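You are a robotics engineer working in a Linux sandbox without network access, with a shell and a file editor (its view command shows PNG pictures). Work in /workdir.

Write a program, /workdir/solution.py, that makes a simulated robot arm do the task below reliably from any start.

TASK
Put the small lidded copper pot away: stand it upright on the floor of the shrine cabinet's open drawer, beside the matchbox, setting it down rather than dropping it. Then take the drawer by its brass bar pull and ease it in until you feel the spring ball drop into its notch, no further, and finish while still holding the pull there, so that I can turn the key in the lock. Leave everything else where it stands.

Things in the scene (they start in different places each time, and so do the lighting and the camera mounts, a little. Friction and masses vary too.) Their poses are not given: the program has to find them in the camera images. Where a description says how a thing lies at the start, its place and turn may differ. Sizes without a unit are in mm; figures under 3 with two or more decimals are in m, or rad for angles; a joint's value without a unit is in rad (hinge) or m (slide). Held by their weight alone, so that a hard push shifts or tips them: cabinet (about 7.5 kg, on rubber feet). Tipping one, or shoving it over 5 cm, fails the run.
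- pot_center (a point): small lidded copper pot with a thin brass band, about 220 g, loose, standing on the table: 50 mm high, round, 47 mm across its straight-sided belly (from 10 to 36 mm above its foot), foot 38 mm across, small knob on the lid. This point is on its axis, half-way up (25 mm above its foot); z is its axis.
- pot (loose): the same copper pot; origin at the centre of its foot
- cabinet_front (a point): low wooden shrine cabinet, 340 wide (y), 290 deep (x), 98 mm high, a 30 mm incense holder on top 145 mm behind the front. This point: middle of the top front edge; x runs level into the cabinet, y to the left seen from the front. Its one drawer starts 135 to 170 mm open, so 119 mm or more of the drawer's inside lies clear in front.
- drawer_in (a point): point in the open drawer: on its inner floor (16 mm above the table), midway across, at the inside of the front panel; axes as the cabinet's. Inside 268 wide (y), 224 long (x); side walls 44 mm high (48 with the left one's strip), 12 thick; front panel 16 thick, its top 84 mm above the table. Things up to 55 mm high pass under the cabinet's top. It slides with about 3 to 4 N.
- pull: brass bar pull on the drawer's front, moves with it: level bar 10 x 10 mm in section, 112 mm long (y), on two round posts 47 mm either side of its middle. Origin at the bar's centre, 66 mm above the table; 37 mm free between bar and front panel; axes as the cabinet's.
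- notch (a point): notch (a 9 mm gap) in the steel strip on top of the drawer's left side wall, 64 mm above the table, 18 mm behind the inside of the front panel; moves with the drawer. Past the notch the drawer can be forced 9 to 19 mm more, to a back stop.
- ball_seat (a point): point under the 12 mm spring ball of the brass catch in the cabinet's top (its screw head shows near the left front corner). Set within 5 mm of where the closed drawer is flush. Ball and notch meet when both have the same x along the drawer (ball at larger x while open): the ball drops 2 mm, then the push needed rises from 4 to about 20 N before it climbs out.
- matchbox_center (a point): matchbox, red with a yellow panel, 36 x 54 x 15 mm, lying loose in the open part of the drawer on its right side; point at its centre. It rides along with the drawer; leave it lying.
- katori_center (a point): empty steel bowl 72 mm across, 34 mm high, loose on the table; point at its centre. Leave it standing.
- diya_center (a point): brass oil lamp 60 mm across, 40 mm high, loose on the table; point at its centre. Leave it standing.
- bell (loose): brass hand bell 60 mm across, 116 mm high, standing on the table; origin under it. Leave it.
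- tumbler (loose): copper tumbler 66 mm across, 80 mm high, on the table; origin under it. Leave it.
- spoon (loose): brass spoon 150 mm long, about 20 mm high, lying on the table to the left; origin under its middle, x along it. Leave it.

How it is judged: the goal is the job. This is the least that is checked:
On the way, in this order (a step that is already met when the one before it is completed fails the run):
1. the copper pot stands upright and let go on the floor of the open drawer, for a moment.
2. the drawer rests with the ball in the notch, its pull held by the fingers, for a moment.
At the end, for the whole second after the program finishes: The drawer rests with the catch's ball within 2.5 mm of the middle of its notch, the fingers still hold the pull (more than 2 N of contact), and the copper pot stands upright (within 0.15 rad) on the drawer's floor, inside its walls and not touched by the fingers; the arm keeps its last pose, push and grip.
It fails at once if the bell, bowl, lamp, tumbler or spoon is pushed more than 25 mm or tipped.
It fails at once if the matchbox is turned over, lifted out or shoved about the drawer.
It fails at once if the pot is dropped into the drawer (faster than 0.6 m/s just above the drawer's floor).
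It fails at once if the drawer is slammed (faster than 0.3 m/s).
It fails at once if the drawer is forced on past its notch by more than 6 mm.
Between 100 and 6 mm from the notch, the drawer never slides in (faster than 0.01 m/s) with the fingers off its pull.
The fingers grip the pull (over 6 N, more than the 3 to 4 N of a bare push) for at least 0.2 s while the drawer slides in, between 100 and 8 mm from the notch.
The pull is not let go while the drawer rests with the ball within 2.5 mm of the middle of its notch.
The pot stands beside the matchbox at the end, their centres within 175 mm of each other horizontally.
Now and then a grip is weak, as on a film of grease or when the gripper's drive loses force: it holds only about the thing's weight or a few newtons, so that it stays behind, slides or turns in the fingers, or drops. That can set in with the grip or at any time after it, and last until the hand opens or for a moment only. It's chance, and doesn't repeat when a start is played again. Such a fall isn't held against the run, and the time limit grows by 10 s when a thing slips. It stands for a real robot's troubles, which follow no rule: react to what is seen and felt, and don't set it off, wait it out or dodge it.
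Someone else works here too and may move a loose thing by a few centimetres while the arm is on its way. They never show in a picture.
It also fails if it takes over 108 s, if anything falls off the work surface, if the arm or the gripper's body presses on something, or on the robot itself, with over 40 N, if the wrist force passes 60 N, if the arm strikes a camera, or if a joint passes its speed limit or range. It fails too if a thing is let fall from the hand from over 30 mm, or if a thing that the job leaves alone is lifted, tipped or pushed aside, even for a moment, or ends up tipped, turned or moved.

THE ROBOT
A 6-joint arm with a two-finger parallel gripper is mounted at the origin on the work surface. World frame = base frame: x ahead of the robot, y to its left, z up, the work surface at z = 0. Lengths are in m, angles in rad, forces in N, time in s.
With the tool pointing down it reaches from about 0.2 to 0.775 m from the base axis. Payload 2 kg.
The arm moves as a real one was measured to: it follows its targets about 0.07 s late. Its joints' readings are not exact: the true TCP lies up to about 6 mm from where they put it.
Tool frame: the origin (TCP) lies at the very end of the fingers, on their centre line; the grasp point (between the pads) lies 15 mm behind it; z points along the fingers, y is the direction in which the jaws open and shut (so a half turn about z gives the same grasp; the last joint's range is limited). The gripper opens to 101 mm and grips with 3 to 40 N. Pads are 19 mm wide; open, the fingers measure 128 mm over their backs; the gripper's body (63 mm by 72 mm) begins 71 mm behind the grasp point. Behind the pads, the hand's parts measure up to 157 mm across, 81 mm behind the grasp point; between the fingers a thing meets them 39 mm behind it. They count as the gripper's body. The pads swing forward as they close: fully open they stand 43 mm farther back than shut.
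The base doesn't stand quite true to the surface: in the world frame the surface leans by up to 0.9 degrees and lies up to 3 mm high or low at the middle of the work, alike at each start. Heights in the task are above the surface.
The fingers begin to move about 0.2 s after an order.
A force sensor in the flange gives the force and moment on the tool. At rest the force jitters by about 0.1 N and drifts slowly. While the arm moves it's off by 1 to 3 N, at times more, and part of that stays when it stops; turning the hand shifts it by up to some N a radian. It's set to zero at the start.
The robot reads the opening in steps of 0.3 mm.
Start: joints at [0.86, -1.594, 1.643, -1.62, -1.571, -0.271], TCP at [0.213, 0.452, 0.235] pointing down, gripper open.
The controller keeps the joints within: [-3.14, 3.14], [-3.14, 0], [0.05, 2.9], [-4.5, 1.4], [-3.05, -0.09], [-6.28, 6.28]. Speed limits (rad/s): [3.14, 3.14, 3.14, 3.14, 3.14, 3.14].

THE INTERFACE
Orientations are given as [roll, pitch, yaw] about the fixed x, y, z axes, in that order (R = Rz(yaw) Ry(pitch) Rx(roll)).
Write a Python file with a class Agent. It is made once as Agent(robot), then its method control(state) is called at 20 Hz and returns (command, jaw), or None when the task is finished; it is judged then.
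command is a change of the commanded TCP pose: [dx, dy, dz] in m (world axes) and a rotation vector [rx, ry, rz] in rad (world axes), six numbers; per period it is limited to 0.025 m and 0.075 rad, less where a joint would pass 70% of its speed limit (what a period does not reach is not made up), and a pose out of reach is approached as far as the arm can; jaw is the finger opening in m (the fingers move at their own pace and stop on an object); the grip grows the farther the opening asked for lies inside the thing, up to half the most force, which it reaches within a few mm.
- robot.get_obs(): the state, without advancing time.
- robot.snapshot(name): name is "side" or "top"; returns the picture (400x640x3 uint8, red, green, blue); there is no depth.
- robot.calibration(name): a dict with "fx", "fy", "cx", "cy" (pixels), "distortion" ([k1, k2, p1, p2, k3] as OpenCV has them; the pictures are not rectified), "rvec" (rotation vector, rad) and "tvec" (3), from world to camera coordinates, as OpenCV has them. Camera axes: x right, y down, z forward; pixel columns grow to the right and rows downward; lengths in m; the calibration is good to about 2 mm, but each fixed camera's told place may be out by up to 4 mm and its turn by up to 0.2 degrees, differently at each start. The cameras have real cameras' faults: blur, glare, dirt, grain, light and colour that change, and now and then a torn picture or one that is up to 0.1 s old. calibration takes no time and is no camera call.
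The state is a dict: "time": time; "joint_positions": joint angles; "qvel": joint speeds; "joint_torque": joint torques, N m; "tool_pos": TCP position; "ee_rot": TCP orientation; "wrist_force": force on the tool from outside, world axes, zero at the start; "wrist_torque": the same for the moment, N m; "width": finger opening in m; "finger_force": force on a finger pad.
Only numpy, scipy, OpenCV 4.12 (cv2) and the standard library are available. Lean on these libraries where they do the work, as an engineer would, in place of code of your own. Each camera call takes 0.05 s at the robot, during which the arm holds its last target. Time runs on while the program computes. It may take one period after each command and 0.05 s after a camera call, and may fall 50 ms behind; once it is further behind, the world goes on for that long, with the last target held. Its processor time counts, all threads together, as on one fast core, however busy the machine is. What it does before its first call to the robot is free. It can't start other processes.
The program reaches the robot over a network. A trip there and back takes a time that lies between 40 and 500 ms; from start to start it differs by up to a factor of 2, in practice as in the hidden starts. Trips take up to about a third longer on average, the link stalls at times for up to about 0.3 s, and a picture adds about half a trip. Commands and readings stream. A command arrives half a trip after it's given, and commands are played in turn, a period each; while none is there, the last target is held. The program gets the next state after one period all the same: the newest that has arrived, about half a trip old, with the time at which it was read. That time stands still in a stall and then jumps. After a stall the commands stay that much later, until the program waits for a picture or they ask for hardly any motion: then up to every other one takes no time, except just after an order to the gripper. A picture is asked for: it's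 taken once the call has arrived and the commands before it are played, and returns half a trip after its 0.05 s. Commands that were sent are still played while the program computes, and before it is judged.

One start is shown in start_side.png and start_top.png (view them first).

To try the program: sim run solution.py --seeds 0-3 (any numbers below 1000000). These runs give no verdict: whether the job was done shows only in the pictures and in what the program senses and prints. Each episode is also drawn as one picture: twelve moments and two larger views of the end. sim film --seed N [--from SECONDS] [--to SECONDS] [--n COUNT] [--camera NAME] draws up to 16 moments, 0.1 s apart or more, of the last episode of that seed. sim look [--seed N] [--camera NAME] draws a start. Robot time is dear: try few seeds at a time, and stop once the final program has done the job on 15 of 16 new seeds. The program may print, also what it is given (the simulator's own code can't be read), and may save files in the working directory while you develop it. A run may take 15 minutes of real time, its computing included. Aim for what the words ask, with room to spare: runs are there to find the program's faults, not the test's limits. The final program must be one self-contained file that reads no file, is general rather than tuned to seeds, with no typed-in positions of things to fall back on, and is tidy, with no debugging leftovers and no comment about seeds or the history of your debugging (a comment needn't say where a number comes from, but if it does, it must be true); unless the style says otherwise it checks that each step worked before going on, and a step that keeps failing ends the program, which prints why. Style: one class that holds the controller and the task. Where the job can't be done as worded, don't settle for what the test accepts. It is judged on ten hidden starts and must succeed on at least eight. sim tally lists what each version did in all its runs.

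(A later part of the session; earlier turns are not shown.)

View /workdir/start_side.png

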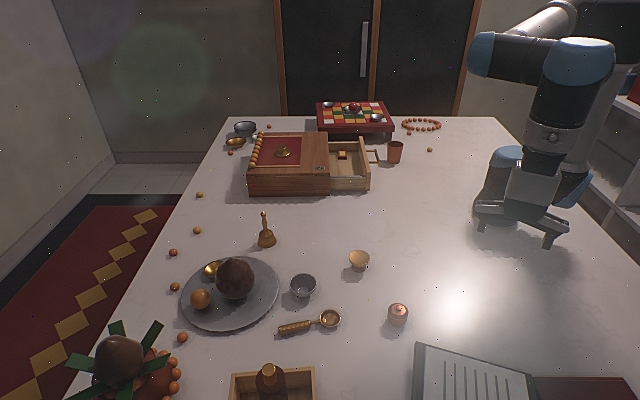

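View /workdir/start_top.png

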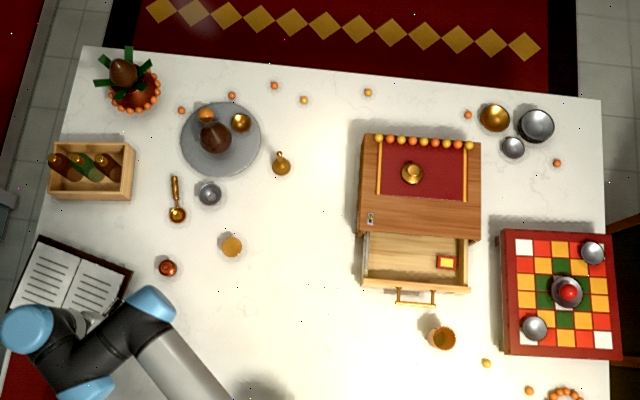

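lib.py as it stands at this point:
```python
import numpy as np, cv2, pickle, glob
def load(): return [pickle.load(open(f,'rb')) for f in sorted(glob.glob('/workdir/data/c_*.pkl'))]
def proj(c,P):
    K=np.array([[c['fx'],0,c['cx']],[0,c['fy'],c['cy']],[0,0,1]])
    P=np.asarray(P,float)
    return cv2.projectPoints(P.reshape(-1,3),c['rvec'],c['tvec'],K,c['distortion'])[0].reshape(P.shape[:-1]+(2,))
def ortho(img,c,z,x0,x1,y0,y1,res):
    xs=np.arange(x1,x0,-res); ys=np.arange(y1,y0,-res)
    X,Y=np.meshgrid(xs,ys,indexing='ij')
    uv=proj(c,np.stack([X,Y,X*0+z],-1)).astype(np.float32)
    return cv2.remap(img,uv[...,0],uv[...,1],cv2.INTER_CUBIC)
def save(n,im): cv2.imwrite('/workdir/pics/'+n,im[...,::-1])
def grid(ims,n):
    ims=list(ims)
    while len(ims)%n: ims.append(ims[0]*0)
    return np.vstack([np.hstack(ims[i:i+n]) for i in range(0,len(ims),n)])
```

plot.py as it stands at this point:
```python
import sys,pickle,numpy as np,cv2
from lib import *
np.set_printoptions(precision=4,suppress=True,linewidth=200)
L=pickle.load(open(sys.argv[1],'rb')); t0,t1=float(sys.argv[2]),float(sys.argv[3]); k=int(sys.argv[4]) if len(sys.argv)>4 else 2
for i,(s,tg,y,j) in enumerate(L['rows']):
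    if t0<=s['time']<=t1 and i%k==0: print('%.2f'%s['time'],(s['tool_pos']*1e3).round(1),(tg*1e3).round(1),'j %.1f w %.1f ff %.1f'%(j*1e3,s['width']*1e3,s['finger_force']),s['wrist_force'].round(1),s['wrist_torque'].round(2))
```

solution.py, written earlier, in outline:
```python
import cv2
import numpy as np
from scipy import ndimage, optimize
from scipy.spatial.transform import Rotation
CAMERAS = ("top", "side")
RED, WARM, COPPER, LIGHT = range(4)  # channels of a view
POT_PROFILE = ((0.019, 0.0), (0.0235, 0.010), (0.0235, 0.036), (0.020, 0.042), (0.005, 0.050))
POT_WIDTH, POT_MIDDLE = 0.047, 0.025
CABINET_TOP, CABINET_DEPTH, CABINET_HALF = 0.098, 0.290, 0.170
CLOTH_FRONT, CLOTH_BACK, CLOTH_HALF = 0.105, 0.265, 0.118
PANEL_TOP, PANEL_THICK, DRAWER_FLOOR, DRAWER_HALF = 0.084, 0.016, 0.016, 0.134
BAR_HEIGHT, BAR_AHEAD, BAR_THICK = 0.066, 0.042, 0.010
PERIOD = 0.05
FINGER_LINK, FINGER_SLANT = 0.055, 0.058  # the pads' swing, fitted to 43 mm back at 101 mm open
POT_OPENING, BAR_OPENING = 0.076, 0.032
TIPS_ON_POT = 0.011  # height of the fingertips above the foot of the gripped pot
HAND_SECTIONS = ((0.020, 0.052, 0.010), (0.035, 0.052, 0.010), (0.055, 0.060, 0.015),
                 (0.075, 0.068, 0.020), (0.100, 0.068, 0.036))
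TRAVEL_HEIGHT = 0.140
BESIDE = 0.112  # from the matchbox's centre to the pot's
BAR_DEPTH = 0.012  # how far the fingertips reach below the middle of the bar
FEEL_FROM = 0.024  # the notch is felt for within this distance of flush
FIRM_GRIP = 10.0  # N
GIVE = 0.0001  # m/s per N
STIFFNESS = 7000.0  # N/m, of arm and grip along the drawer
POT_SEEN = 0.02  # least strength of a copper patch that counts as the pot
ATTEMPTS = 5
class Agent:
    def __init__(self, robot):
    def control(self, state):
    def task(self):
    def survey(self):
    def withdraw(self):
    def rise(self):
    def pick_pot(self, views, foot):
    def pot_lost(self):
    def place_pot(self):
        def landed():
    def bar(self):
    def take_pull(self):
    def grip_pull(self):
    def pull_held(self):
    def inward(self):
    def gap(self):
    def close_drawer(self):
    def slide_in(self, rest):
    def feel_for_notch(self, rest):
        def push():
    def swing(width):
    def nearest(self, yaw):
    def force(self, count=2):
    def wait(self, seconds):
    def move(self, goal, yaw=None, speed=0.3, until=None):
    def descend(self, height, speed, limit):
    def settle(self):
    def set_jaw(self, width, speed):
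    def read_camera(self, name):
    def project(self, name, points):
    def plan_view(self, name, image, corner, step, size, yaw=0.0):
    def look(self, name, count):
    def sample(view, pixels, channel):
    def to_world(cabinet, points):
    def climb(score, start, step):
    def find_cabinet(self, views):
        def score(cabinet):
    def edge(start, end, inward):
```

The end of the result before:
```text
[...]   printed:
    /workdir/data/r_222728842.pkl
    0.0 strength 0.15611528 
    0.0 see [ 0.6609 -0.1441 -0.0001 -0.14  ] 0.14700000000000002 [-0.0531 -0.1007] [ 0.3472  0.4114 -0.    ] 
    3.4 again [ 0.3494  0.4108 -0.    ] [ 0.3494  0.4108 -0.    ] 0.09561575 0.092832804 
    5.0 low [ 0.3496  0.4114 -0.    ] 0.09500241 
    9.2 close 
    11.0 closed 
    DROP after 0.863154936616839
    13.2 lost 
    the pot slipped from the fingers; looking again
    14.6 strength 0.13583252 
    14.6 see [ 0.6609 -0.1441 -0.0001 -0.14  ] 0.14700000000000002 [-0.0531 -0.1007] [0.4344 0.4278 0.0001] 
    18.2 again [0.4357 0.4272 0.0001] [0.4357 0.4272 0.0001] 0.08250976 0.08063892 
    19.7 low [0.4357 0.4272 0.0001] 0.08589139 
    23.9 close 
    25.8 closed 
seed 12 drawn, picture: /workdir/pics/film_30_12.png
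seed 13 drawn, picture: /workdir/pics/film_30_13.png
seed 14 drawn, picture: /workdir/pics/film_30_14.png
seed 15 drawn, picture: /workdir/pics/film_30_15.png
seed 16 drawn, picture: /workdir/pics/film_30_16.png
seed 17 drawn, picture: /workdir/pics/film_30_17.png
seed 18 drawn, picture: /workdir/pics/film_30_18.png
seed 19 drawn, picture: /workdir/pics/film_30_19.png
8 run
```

```bash
cd /workdir; cat > v2.py <<'E'
import sys,glob
from lib import *
A=[]
for f in sys.argv[1:]:
    L=pickle.load(open(f,'rb'))
    n=[(i,a) for i,a in L['notes'] if a[0]=='see'][-1]
    for cam,sl in(('top',np.s_[130:370,110:470]),('side',np.s_[130:370,220:580])):
        im=[p[2] for p in L['pics'] if p[0]==n[0] and p[1]==cam][-1]
        A.append(cv2.resize(im[sl],None,fx=1.5,fy=1.5,interpolation=cv2.INTER_CUBIC))
save('a.png',grid(A,4))
E
python3 v2.py data/r_{222644083,222643066,222643701,222643311,222677676,222692104,222700963,222728842}.pkl; python3 plot.py data/r_222692104.pkl 11.9 14.4 2;python3 plot.py data/r_222728842.pkl 11.5 13.4 2
```

View /workdir/pics/a.png

```text
11.93 [349.4 343.5   4.4] [349.3 343.4   4.3] j 35.0 w 45.6 ff 18.7 [-1.9 -0.7  3.8] [-0.03  0.04 -0.04]
12.01 [349.4 343.5   4.4] [349.3 343.4   6.7] j 35.0 w 45.6 ff 18.7 [-2.2 -0.9  3.8] [-0.03  0.05 -0.04]
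12.11 [349.4 343.5   4.4] [349.3 343.4  13.9] j 35.0 w 45.6 ff 18.7 [-2.1 -1.1  3.9] [-0.03  0.05 -0.04]
12.23 [349.4 343.4   4.4] [349.3 343.4  24.9] j 35.0 w 45.6 ff 18.7 [-1.9 -0.9  3.8] [-0.03  0.04 -0.05]
12.33 [349.4 343.5   4.4] [349.3 343.4  36.7] j 35.0 w 45.6 ff 19.0 [-1.  -0.5  2. ] [ 0.1  -0.21 -0.03]
12.43 [349.  343.2   5.2] [349.3 343.4  48.5] j 35.0 w 45.6 ff 20.0 [-1.8 -0.4 -2.5] [ 0.01 -0.08 -0.03]
12.53 [348.9 343.2  10.1] [349.3 343.4  60.3] j 35.0 w 45.6 ff 20.0 [-1.3 -0.6 -2.7] [ 0.04 -0.04 -0.02]
12.62 [349.  343.2  17.7] [349.3 343.4  72.1] j 35.0 w 45.6 ff 20.0 [-1.9 -0.5 -2.1] [ 0.02 -0.05 -0.04]
12.72 [349.1 343.3  29.2] [349.3 343.4  83.9] j 35.0 w 45.6 ff 20.0 [-1.1  0.2 -1.9] [ 0.02 -0.05 -0.02]
12.83 [349.1 343.3  43.1] [349.3 343.4  95.7] j 35.0 w 45.6 ff 20.0 [ 0.  -0.2 -2.5] [ 0.05 -0.02 -0.03]
12.92 [349.1 343.3  52.9] [349.3 343.4 107.5] j 35.0 w 45.6 ff 20.0 [-1.  -0.2 -1.3] [ 0.03 -0.05 -0.03]
12.99 [349.1 343.3  61.8] [349.3 343.4 119.3] j 35.0 w 45.6 ff 20.0 [-0.9 -0.8 -2.5] [ 0.03 -0.01 -0.02]
13.07 [349.1 343.3  71.6] [349.3 343.4 130.3] j 35.0 w 45.6 ff 20.0 [-1.3 -1.1 -2. ] [ 0.06 -0.05 -0.04]
13.22 [349.1 343.3  89.3] [349.3 343.4 137.5] j 35.0 w 46.3 ff 6.4 [-1.1 -0.9 -0.9] [-0.   -0.03 -0.03]
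13.33 [349.3 343.4 102.3] [349.3 343.4 139.8] j 35.0 w 47.5 ff 0.0 [-0.9 -0.4 -0.4] [ 0.02 -0.02 -0.01]
13.40 [349.3 343.4 110.2] [349.3 343.2 140. ] j 35.0 w 47.5 ff 0.0 [-1.6 -1.  -0. ] [ 0.04 -0.03 -0.04]
13.51 [349.3 343.4 122.9] [349.9 340.9 140. ] j 35.0 w 47.5 ff 0.0 [-0.7 -0.   0.7] [ 0.02 -0.04 -0.01]
13.62 [349.4 343.4 134.1] [352.2 333.1 140. ] j 35.0 w 47.5 ff 0.0 [-1.5 -0.7  0.2] [ 0.02 -0.04 -0.03]
13.69 [349.4 343.5 137.9] [356.2 318.7 140. ] j 35.0 w 47.5 ff 0.0 [-0.7 -0.7  0.6] [ 0.   -0.02 -0.02]
13.78 [349.4 343.4 139.8] [361.4 300.4 140. ] j 35.0 w 46.9 ff 0.0 [-1.  -0.2 -0.4] [ 0.02 -0.02 -0.02]
13.90 [349.4 342.9 140. ] [361.4 300.4 140. ] j 76.0 w 35.1 ff 0.0 [-1.7 -0.2 -0.6] [ 0.09 -0.02 -0.01]
14.03 [350.8 337.6 139.9] [361.2 300.5 140.1] j 76.0 w 35.1 ff 0.0 [-1.2  0.8  0.7] [ 0.09 -0.02  0.  ]
14.13 [354.3 325.5 140. ] [358.2 303.6 142. ] j 76.0 w 35.1 ff 0.0 [-0.8 -0.3  0.1] [ 0.09 -0.03 -0.02]
14.22 [358.6 310.1 140. ] [348.1 314.  148.5] j 76.0 w 35.1 ff 0.0 [-2.2  0.3  0.9] [ 0.04 -0.07 -0.01]
14.32 [361.4 300.8 140.1] [329.4 333.1 160.4] j 76.0 w 35.1 ff 0.0 [-1.1 -1.4  0.1] [-0.15 -0.1  -0.03]
14.40 [361.5 300.2 140.1] [305.7 357.4 175.6] j 76.0 w 35.1 ff 0.0 [-1.2  0.1  0.4] [-0.02 -0.08  0.  ]
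11.53 [346.8 411.2   8.4] [347.2 411.4  48.5] j 35.0 w 45.6 ff 20.0 [-0.6  0.6 -3.9] [ 0.02 -0.02 -0.01]
11.63 [346.9 411.2  17.7] [347.2 411.4  60.3] j 35.0 w 45.6 ff 20.0 [ 0.3  0.9 -3.5] [ 0.03 -0.01 -0.01]
11.72 [347.  411.2  27.2] [347.2 411.4  72.1] j 35.0 w 45.6 ff 20.0 [-1.3  0.9 -3.3] [ 0.02 -0.02  0.  ]
11.80 [347.  411.3  37.1] [347.2 411.4  83.9] j 35.0 w 45.6 ff 20.0 [ 0.8  0.1 -2.9] [ 0.02 -0.    0.01]
11.92 [347.  411.3  50.9] [347.2 411.4  95.7] j 35.0 w 45.6 ff 20.0 [-0.3  0.7 -3.3] [ 0.02 -0.02 -0.  ]
11.92 [347.  411.3  50.9] [347.2 411.4 107.5] j 35.0 w 45.6 ff 20.0 [-0.3  0.7 -3.3] [ 0.02 -0.02 -0.  ]
12.12 [347.1 411.4  75.2] [347.2 411.4 119.3] j 35.0 w 45.6 ff 20.0 [-0.9  1.3 -0.3] [-0.01 -0.01 -0.02]
12.23 [347.  411.3  79.1] [347.2 411.4 130.3] j 35.0 w 45.6 ff 20.1 [ 0.4 -0.4 -5.4] [-0.04  0.04  0.  ]
12.31 [346.8 411.1  86.1] [347.2 411.4 137.5] j 35.0 w 45.6 ff 20.1 [ 0.1  1.  -3. ] [ 0.02  0.01 -0.  ]
12.43 [347.  411.3 100.1] [347.2 411.4 139.8] j 35.0 w 45.6 ff 20.1 [-0.3  1.3 -3.5] [ 0.02 -0.01 -0.02]
12.53 [347.2 411.4 112.1] [347.2 411.3 140. ] j 35.0 w 47.5 ff 0.0 [-0.  -0.3 -0.4] [ 0.01 -0.01 -0.01]
12.61 [347.2 411.4 121.9] [348.2 409.1 140. ] j 35.0 w 47.5 ff 0.0 [-0.6  0.4 -1.5] [-0.   -0.   -0.02]
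12.72 [347.3 411.5 133.5] [351.6 401.8 140. ] j 35.0 w 47.5 ff 0.0 [ 0.2  1.2 -0.5] [-0.01 -0.01 -0.01]
12.81 [347.3 411.5 138.3] [357.9 388.4 140. ] j 35.0 w 47.5 ff 0.0 [ 0.1  0.9 -0.4] [ 0.   -0.01 -0.02]
12.93 [347.2 411.4 140.1] [365.9 371.3 140. ] j 35.0 w 47.5 ff 0.0 [-0.3  1.4 -0.5] [ 0.02 -0.01 -0.02]
13.02 [347.4 410.8 140. ] [374.3 353.4 140. ] j 35.0 w 47.5 ff 0.0 [-1.1  1.2 -1. ] [ 0.07  0.03 -0.03]
13.12 [349.1 407.2 140. ] [382.6 335.6 140. ] j 35.0 w 37.3 ff 0.0 [-0.6  2.1 -1.5] [ 0.12  0.05 -0.02]
13.22 [353.9 396.9 140. ] [382.6 335.6 140. ] j 76.0 w 35.1 ff 0.0 [-0.1  2.7 -0.3] [0.11 0.04 0.  ]
13.33 [361.7 380.4 140. ] [382.4 335.7 140.1] j 76.0 w 35.1 ff 0.0 [-0.8  1.6 -1.9] [ 0.05  0.01 -0.02]
Traceback (most recent call last):
  File "/workdir/v2.py", line 5, in <module>
    L=pickle.load(open(f,'rb'))
                  ~~~~^^^^^^^^
FileNotFoundError: [Errno 2] No such file or directory: 'data/r_222643311.pkl'
```

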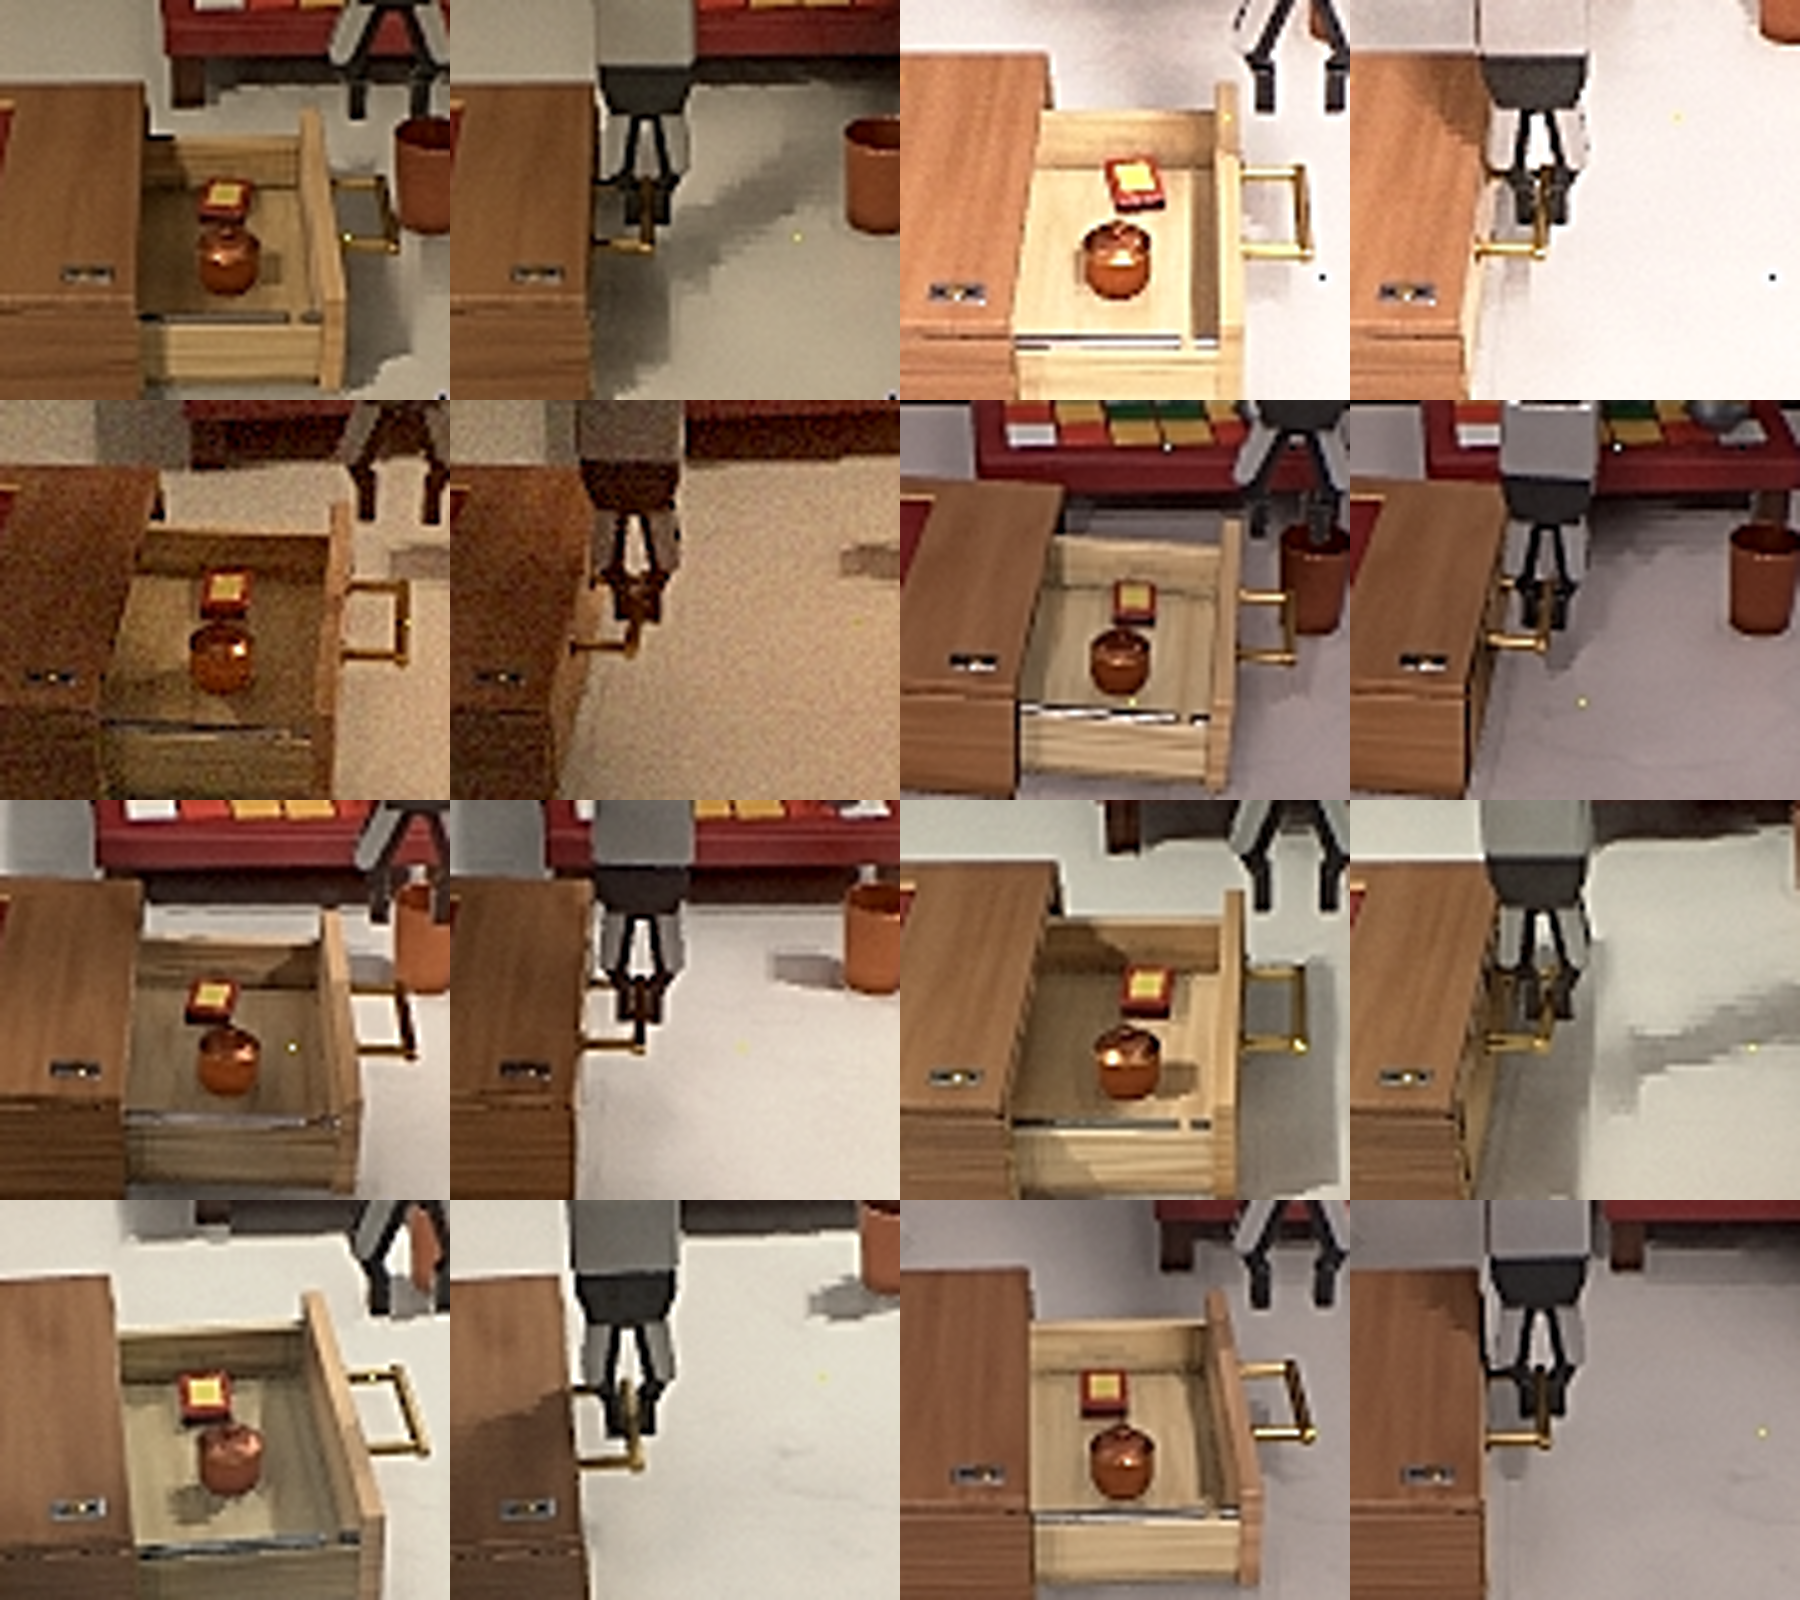

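```bash
cd /workdir; python3 v2.py data/r_{222644083,222643066,222643701,222677676,222692104,222728842}.pkl; sim film --seed 15 --from 14.5 --to 20 --n 12 --camera top;  sim film --seed 18 --from 23 --to 29 --n 12 --camera top
```

View /workdir/pics/a.png

View /workdir/pics/film_30_15.png

View /workdir/pics/film_30_18.png

```text
picture: /workdir/pics/part_0_15.png
picture: /workdir/pics/part_1_18.png
```

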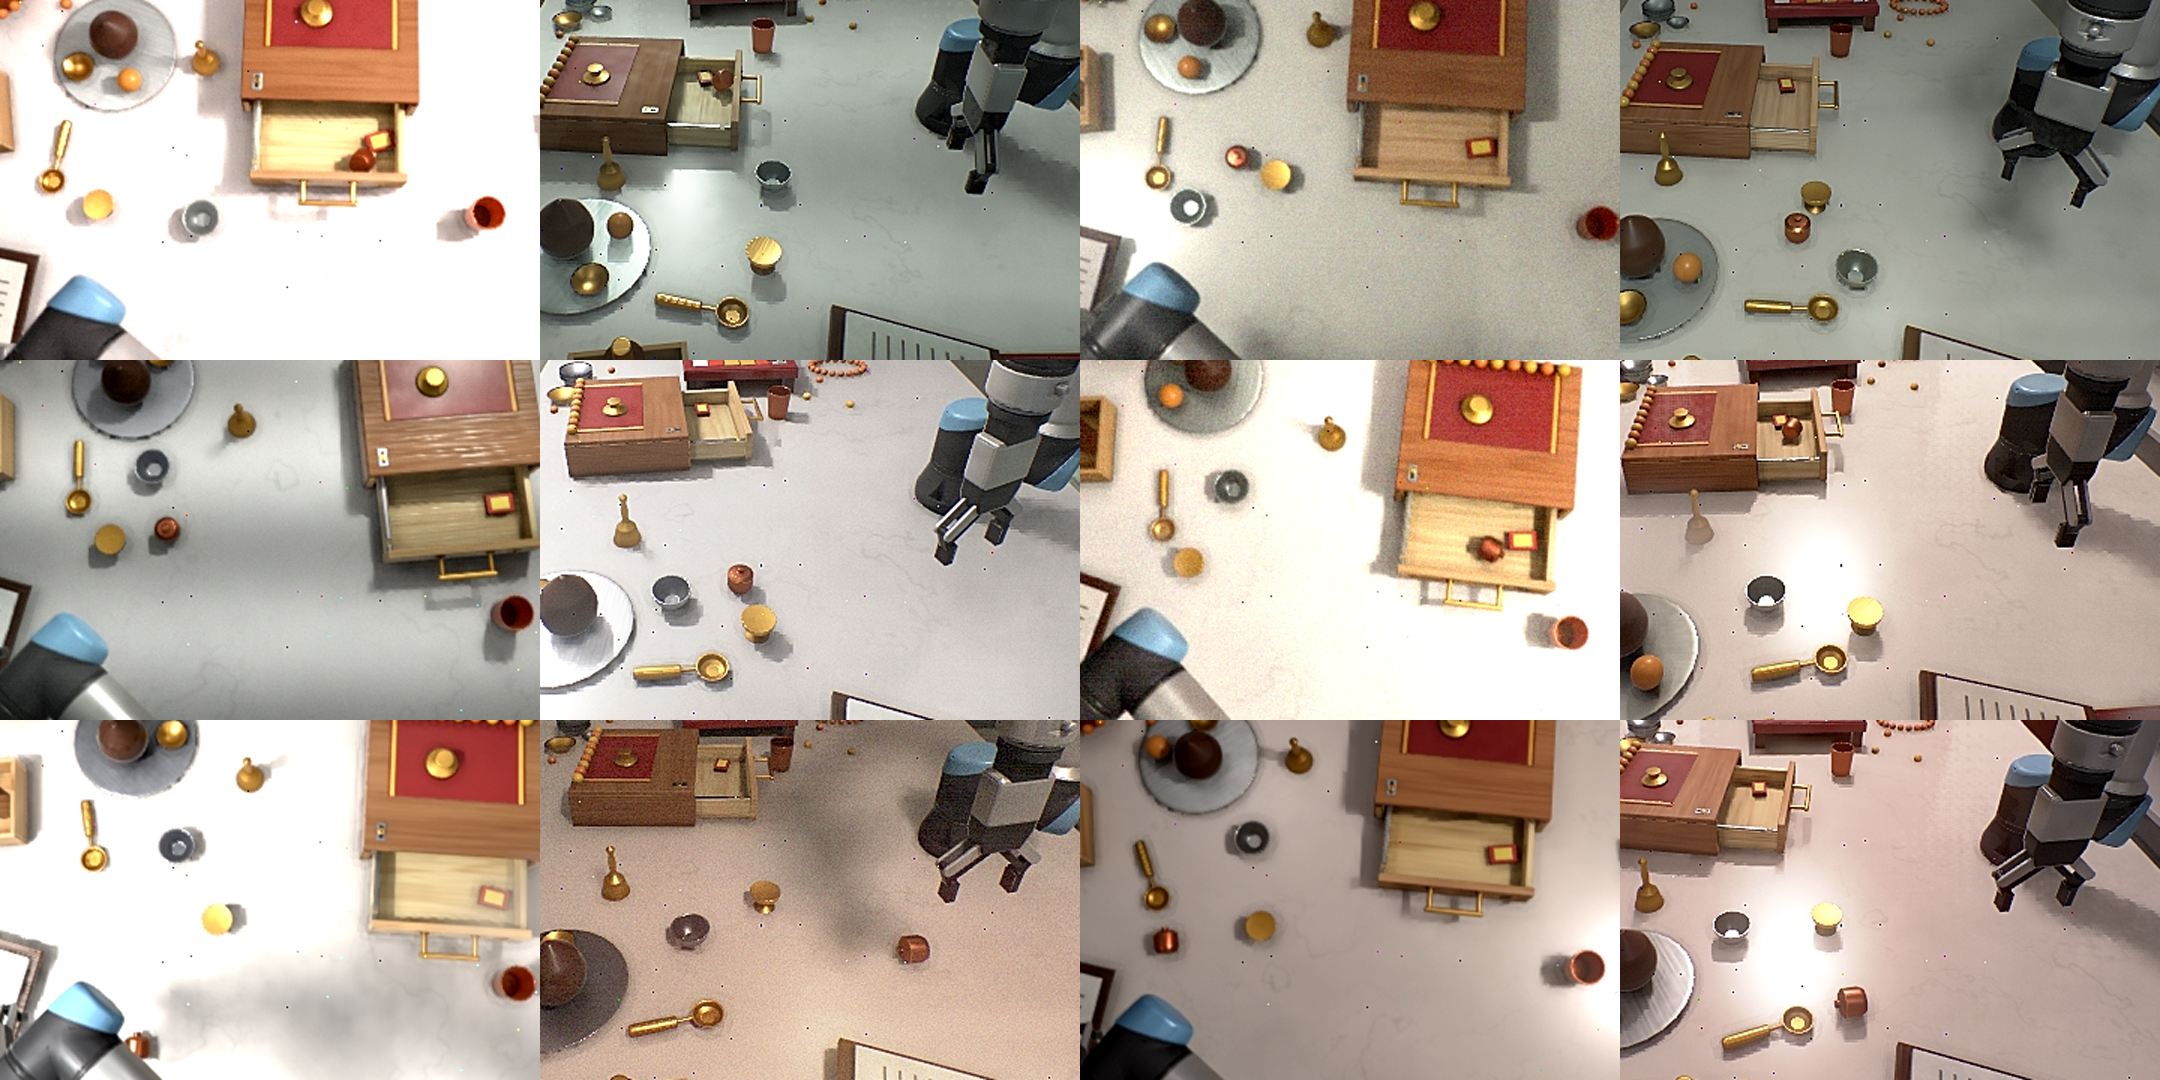

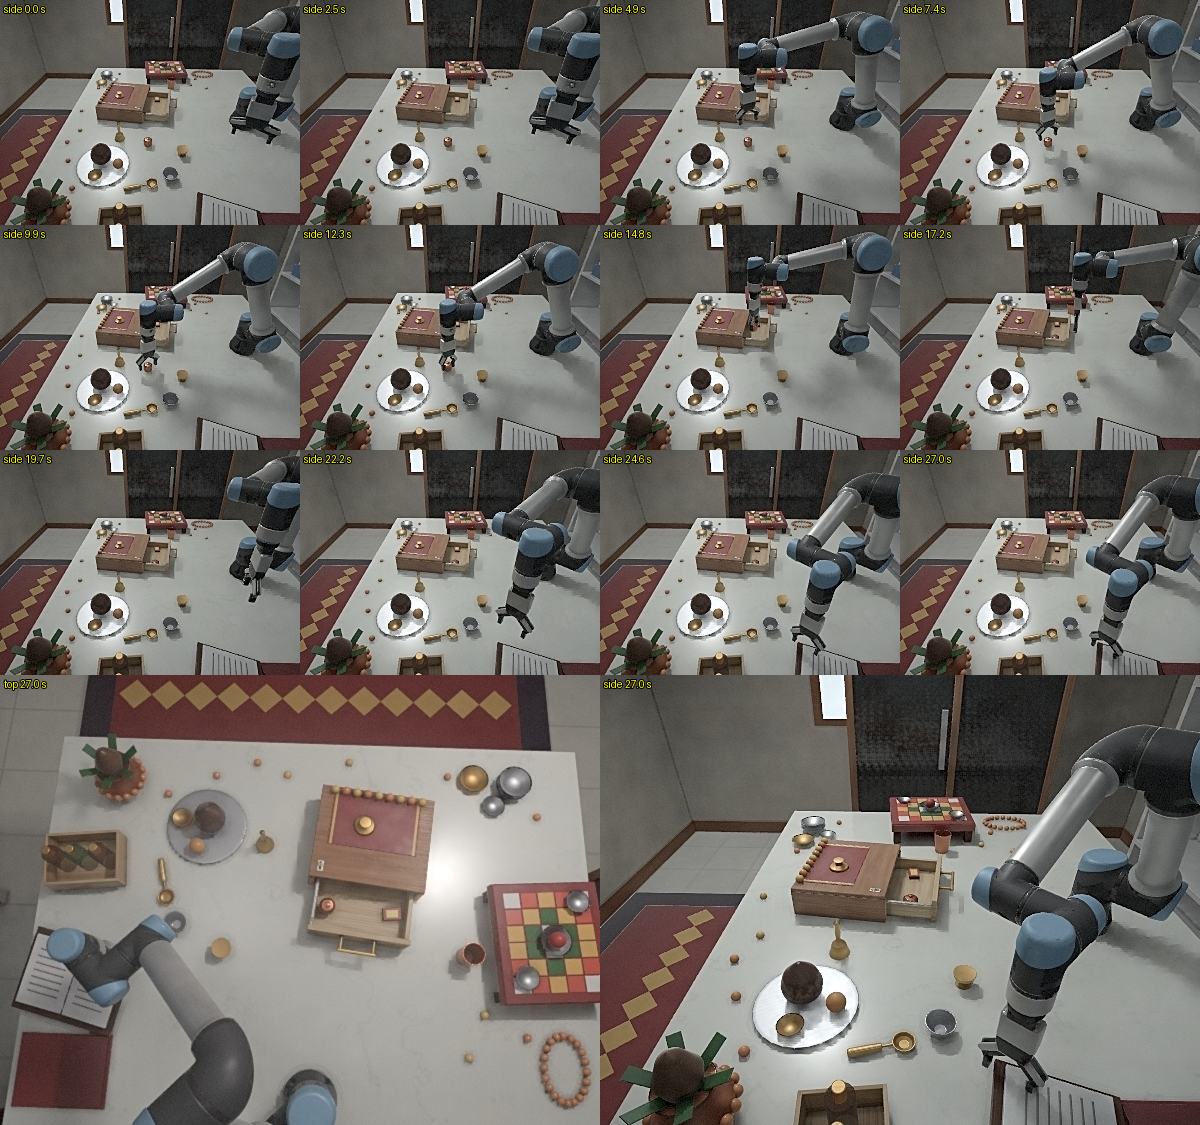

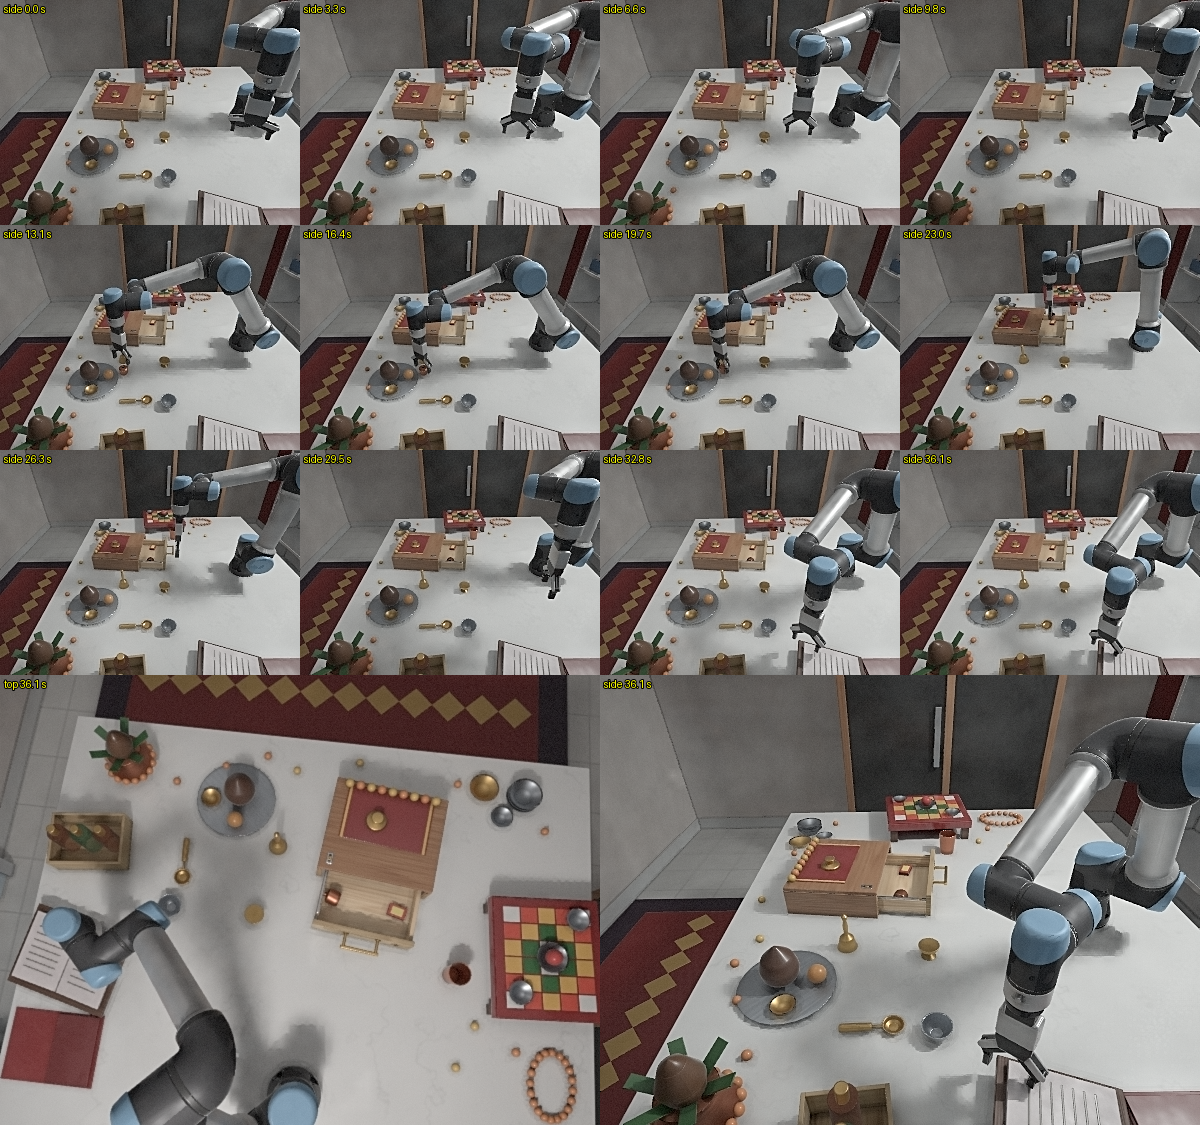

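```bash
cd /workdir; cat > v3.py <<'E'
import sys,glob
from lib import *
import solution as S
class R:
    def __init__(s,L): s.L=L; s.q={}
    def calibration(s,n): return s.L['cal'][n]
    def get_obs(s): return s.L['rows'][0][0]
    def snapshot(s,n): return s.q[n].pop(0)
def views(a,L,i):
    a.robot.q={n:[p[2] for p in L['pics'] if p[0]==i and p[1]==n] for n in S.CAMERAS}
    return {n:a.look(n,3) for n in S.CAMERAS}
if __name__=='__main__':
  A=[]
  for f in sys.argv[1:]:
    L=pickle.load(open(f,'rb')); a=S.Agent(R(L))
    i,n=[(i,a) for i,a in L['notes'] if a[0]=='see'][-1]
    v=views(a,L,i); v0=views(a,L,0)
    for cam in S.CAMERAS:
        c=proj(L['cal'][cam],n[-1]+[0,0,.024]).astype(int); sl=np.s_[c[1]-16:c[1]+16,c[0]-16:c[0]+16]
        im=np.median([p[2] for p in L['pics'] if p[0]==i and p[1]==cam],0).astype(np.uint8)
        d=(v[cam]-v0[cam])[sl][...,0]
        for x in(im[sl],np.dstack([np.clip(d/d.max()*255,0,255)]*3).astype(np.uint8)): A.append(cv2.resize(x,None,fx=10,fy=10,interpolation=cv2.INTER_CUBIC))
  save('a.png',grid(A,4))
E
python3 v3.py data/r_{222644083,222677676,222692104,222728842}.pkl
```

View /workdir/pics/a.png

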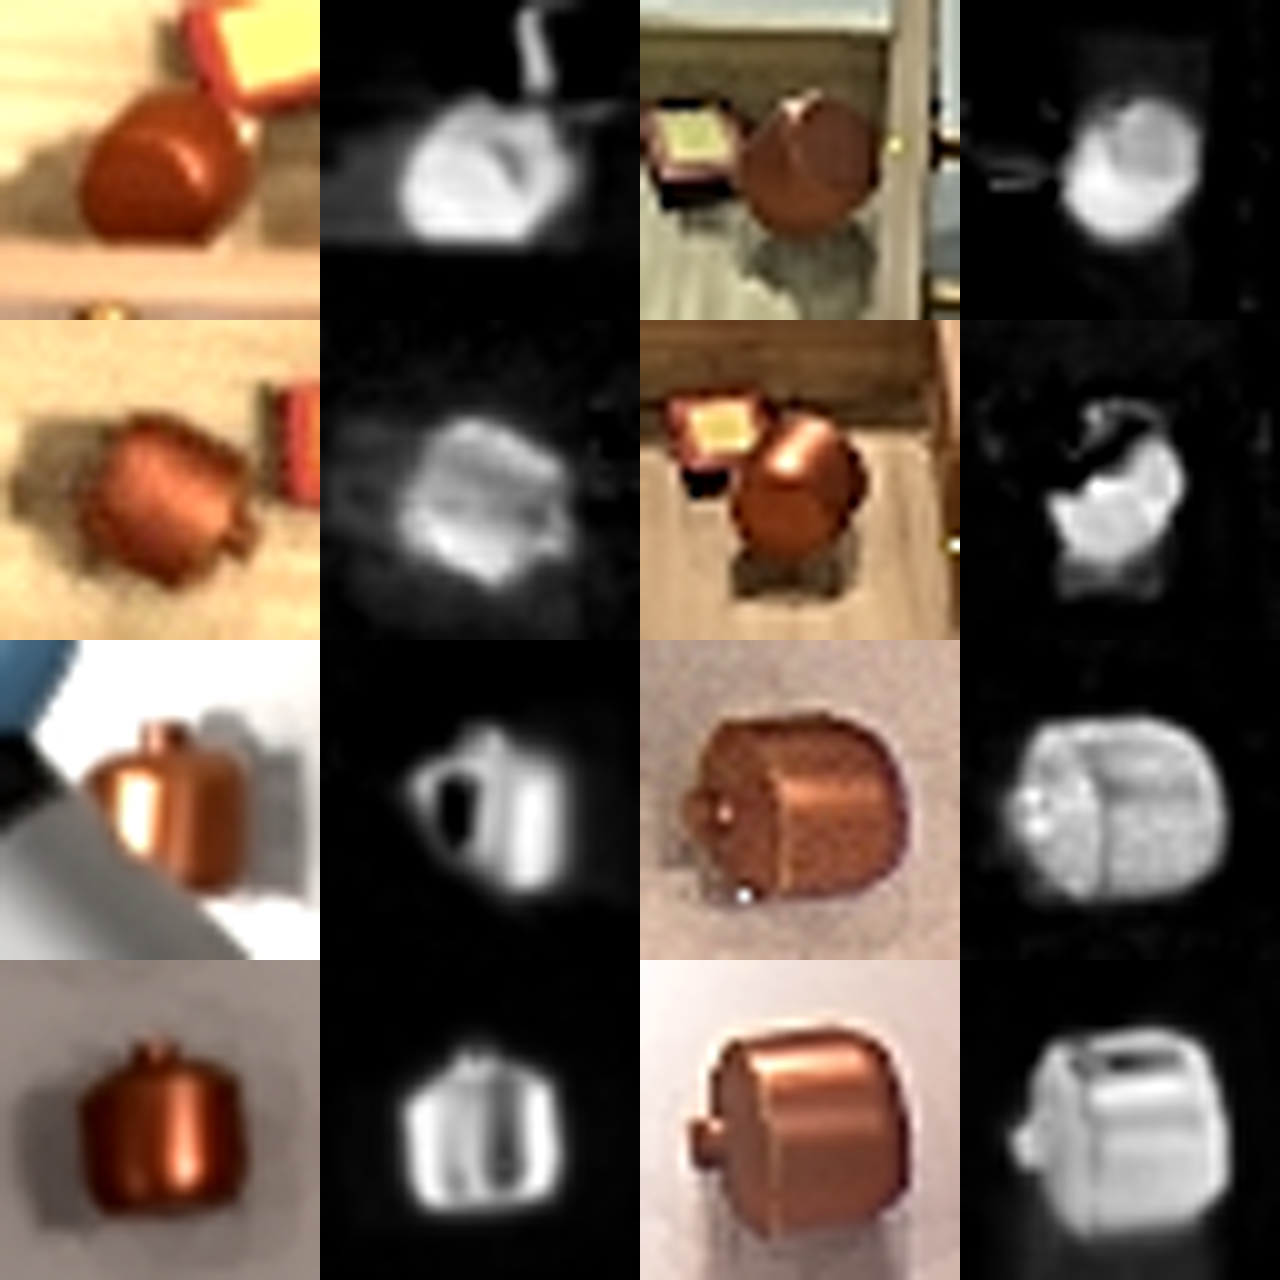

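```bash
cd /workdir; cat > t3.py <<'E'
from v3 import *
import time
np.set_printoptions(precision=3,suppress=True,linewidth=200)
from scipy.spatial.transform import Rotation
BODY=((.0175,0),(.023,.010),(.023,.036),(.020,.040),(.008,.044)); KNOB=((.006,.043),(.006,.050))
def match(a,name,view,centre,poses,s1=2.5,s2=7):
    Z=4; px=a.project(name,centre)
    crop=cv2.getRectSubPix(np.ascontiguousarray(view[...,0]),(49,49),tuple(px))
    crop=np.clip(crop/(0.6*max(np.percentile(crop[18:31,18:31],75),.02)),0,1)
    crop=cv2.resize(crop,None,fx=Z,fy=Z,interpolation=cv2.INTER_CUBIC)
    turn=np.linspace(0,2*np.pi,24,endpoint=False); out=[]
    for tilt,h in poses:
        m=np.zeros((39*Z,39*Z),np.uint8)
        for part in(BODY,KNOB):
            P=np.vstack([np.column_stack([r*np.cos(turn),r*np.sin(turn),z-.024+0*turn]) for r,z in part])
            q=(a.project(name,Rotation.from_euler('yz',[tilt,h]).apply(P)+centre)-px)*Z+(39*Z-1)/2
            cv2.fillConvexPoly(m,cv2.convexHull(np.round(q).astype(np.int32)),1)
        m=m.astype(np.float32); t=cv2.GaussianBlur(m,(0,0),s1)-cv2.GaussianBlur(m,(0,0),s2)
        r=cv2.matchTemplate(crop,t/np.linalg.norm(t),cv2.TM_CCORR)
        out.append(r.max())
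    return np.array(out)
H=np.radians(np.arange(0,360,15)); poses=[(0,0)]+[(np.pi/2,h) for h in H]+[(2.5,h) for h in H[::2]]
def rep(a,v,foot,tag):
    t=time.time(); sc=[match(a,n,v[n],foot+[0,0,.024],poses) for n in S.CAMERAS]; s=sum(sc)
    k=s[1:25].argmax()
    print(tag,'up %.2f lie %.2f h %d flip %.2f inv %.2f h %d'%(s[0],s[1+k],k*15,max(s[1+(k+j)%24] for j in range(8,17)),s[25:].max(),s[25:].argmax()*30),'| up-lie per cam',np.array([x[0]-x[1:25].max() for x in sc]),'%.2f'%(time.time()-t))
if __name__=='__main__':
  for f in sorted(glob.glob('data/r_222[4-9]*.pkl')):
    L=pickle.load(open(f,'rb')); a=S.Agent(R(L)); v0=views(a,L,0)
    se=[(i,n) for i,n in L['notes'] if n[0]=='see']
    rep(a,v0,se[0][1][-1],f[7:16]+' first')
    if len(se)>1:
        i,n=se[-1]; v=views(a,L,i)
        if np.linalg.norm(n[-1]-se[0][1][-1])>.07: rep(a,{k:v[k]-v0[k] for k in v},n[-1],f[7:16]+' DIFF ')
        rep(a,v,n[-1],f[7:16]+' last ')
E
python3 t3.py
```

```text
222403994 first up 54.62 lie 51.10 h 270 flip 51.06 inv 49.58 h 30 | up-lie per cam [2.051 0.323] 0.21
222403994 last  up 55.41 lie 52.01 h 270 flip 51.62 inv 50.14 h 30 | up-lie per cam [2.236 0.24 ] 0.21
222404014 first up 56.74 lie 52.63 h 255 flip 52.06 inv 51.63 h 60 | up-lie per cam [3.218 0.625] 0.18
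222404215 first up 55.94 lie 51.38 h 270 flip 51.12 inv 51.37 h 30 | up-lie per cam [2.151 0.383] 0.19
222404216 first up 57.15 lie 53.89 h 270 flip 52.62 inv 52.70 h 60 | up-lie per cam [1.599 0.447] 0.21
222404216 last  up 56.75 lie 53.85 h 270 flip 52.93 inv 52.66 h 60 | up-lie per cam [0.818 0.386] 0.21
222476089 first up 56.51 lie 51.98 h 270 flip 51.24 inv 51.72 h 30 | up-lie per cam [ 2.985 -0.045] 0.21
222477307 first up 53.41 lie 48.77 h 255 flip 48.37 inv 47.66 h 60 | up-lie per cam [3.342 0.083] 0.21
222486099 first up 52.61 lie 48.79 h 255 flip 48.33 inv 47.75 h 60 | up-lie per cam [3.204 0.223] 0.21
222486099 last  up 52.88 lie 49.73 h 255 flip 48.98 inv 48.04 h 60 | up-lie per cam [2.469 0.279] 0.21
222491500 first up 55.15 lie 53.81 h 270 flip 53.16 inv 52.51 h 90 | up-lie per cam [0.269 0.217] 0.21
222491500 last  up 54.19 lie 51.48 h 270 flip 51.10 inv 50.39 h 90 | up-lie per cam [1.808 0.47 ] 0.21
222643066 first up 56.66 lie 53.75 h 270 flip 53.13 inv 53.49 h 60 | up-lie per cam [2.089 0.199] 0.21
222643066 last  up 57.02 lie 53.46 h 270 flip 53.11 inv 53.10 h 60 | up-lie per cam [2.172 0.496] 0.21
222643701 first up 58.31 lie 54.48 h 270 flip 53.45 inv 53.27 h 60 | up-lie per cam [2.948 0.367] 0.21
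222643701 last  up 57.54 lie 54.30 h 270 flip 53.11 inv 53.26 h 60 | up-lie per cam [2.939 0.258] 0.20
222644083 first up 49.41 lie 46.84 h 270 flip 46.24 inv 45.89 h 60 | up-lie per cam [0.904 0.902] 0.21
222644083 DIFF  up 42.73 lie 44.70 h 255 flip 43.83 inv 45.05 h 300 | up-lie per cam [-0.799 -1.174] 0.21
222644083 last  up 27.58 lie 27.25 h 120 flip 26.92 inv 28.39 h 330 | up-lie per cam [-0.112 -0.798] 0.20
222677676 first up 51.99 lie 49.32 h 255 flip 47.88 inv 47.78 h 60 | up-lie per cam [2.437 0.092] 0.21
222677676 DIFF  up 33.83 lie 36.97 h 255 flip 35.12 inv 36.31 h 60 | up-lie per cam [-1.716 -1.716] 0.21
222677676 last  up 25.79 lie 27.11 h 255 flip 25.44 inv 27.51 h 60 | up-lie per cam [-1.35  -0.152] 0.21
222692104 first up 55.28 lie 50.98 h 255 flip 50.25 inv 50.04 h 90 | up-lie per cam [2.72  0.878] 0.21
222692104 DIFF  up 43.07 lie 50.31 h 0 flip 47.24 inv 47.84 h 300 | up-lie per cam [-0.387 -7.353] 0.21
222692104 last  up 42.84 lie 49.99 h 0 flip 46.92 inv 47.76 h 300 | up-lie per cam [-0.324 -7.29 ] 0.21
222728842 first up 54.77 lie 50.53 h 255 flip 49.18 inv 50.93 h 90 | up-lie per cam [4.038 0.205] 0.22
222728842 DIFF  up 51.00 lie 54.37 h 0 flip 50.49 inv 51.50 h 300 | up-lie per cam [ 0.02  -3.395] 0.24
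222728842 last  up 51.58 lie 54.81 h 0 flip 50.88 inv 52.09 h 300 | up-lie per cam [ 0.017 -3.255] 0.24
```

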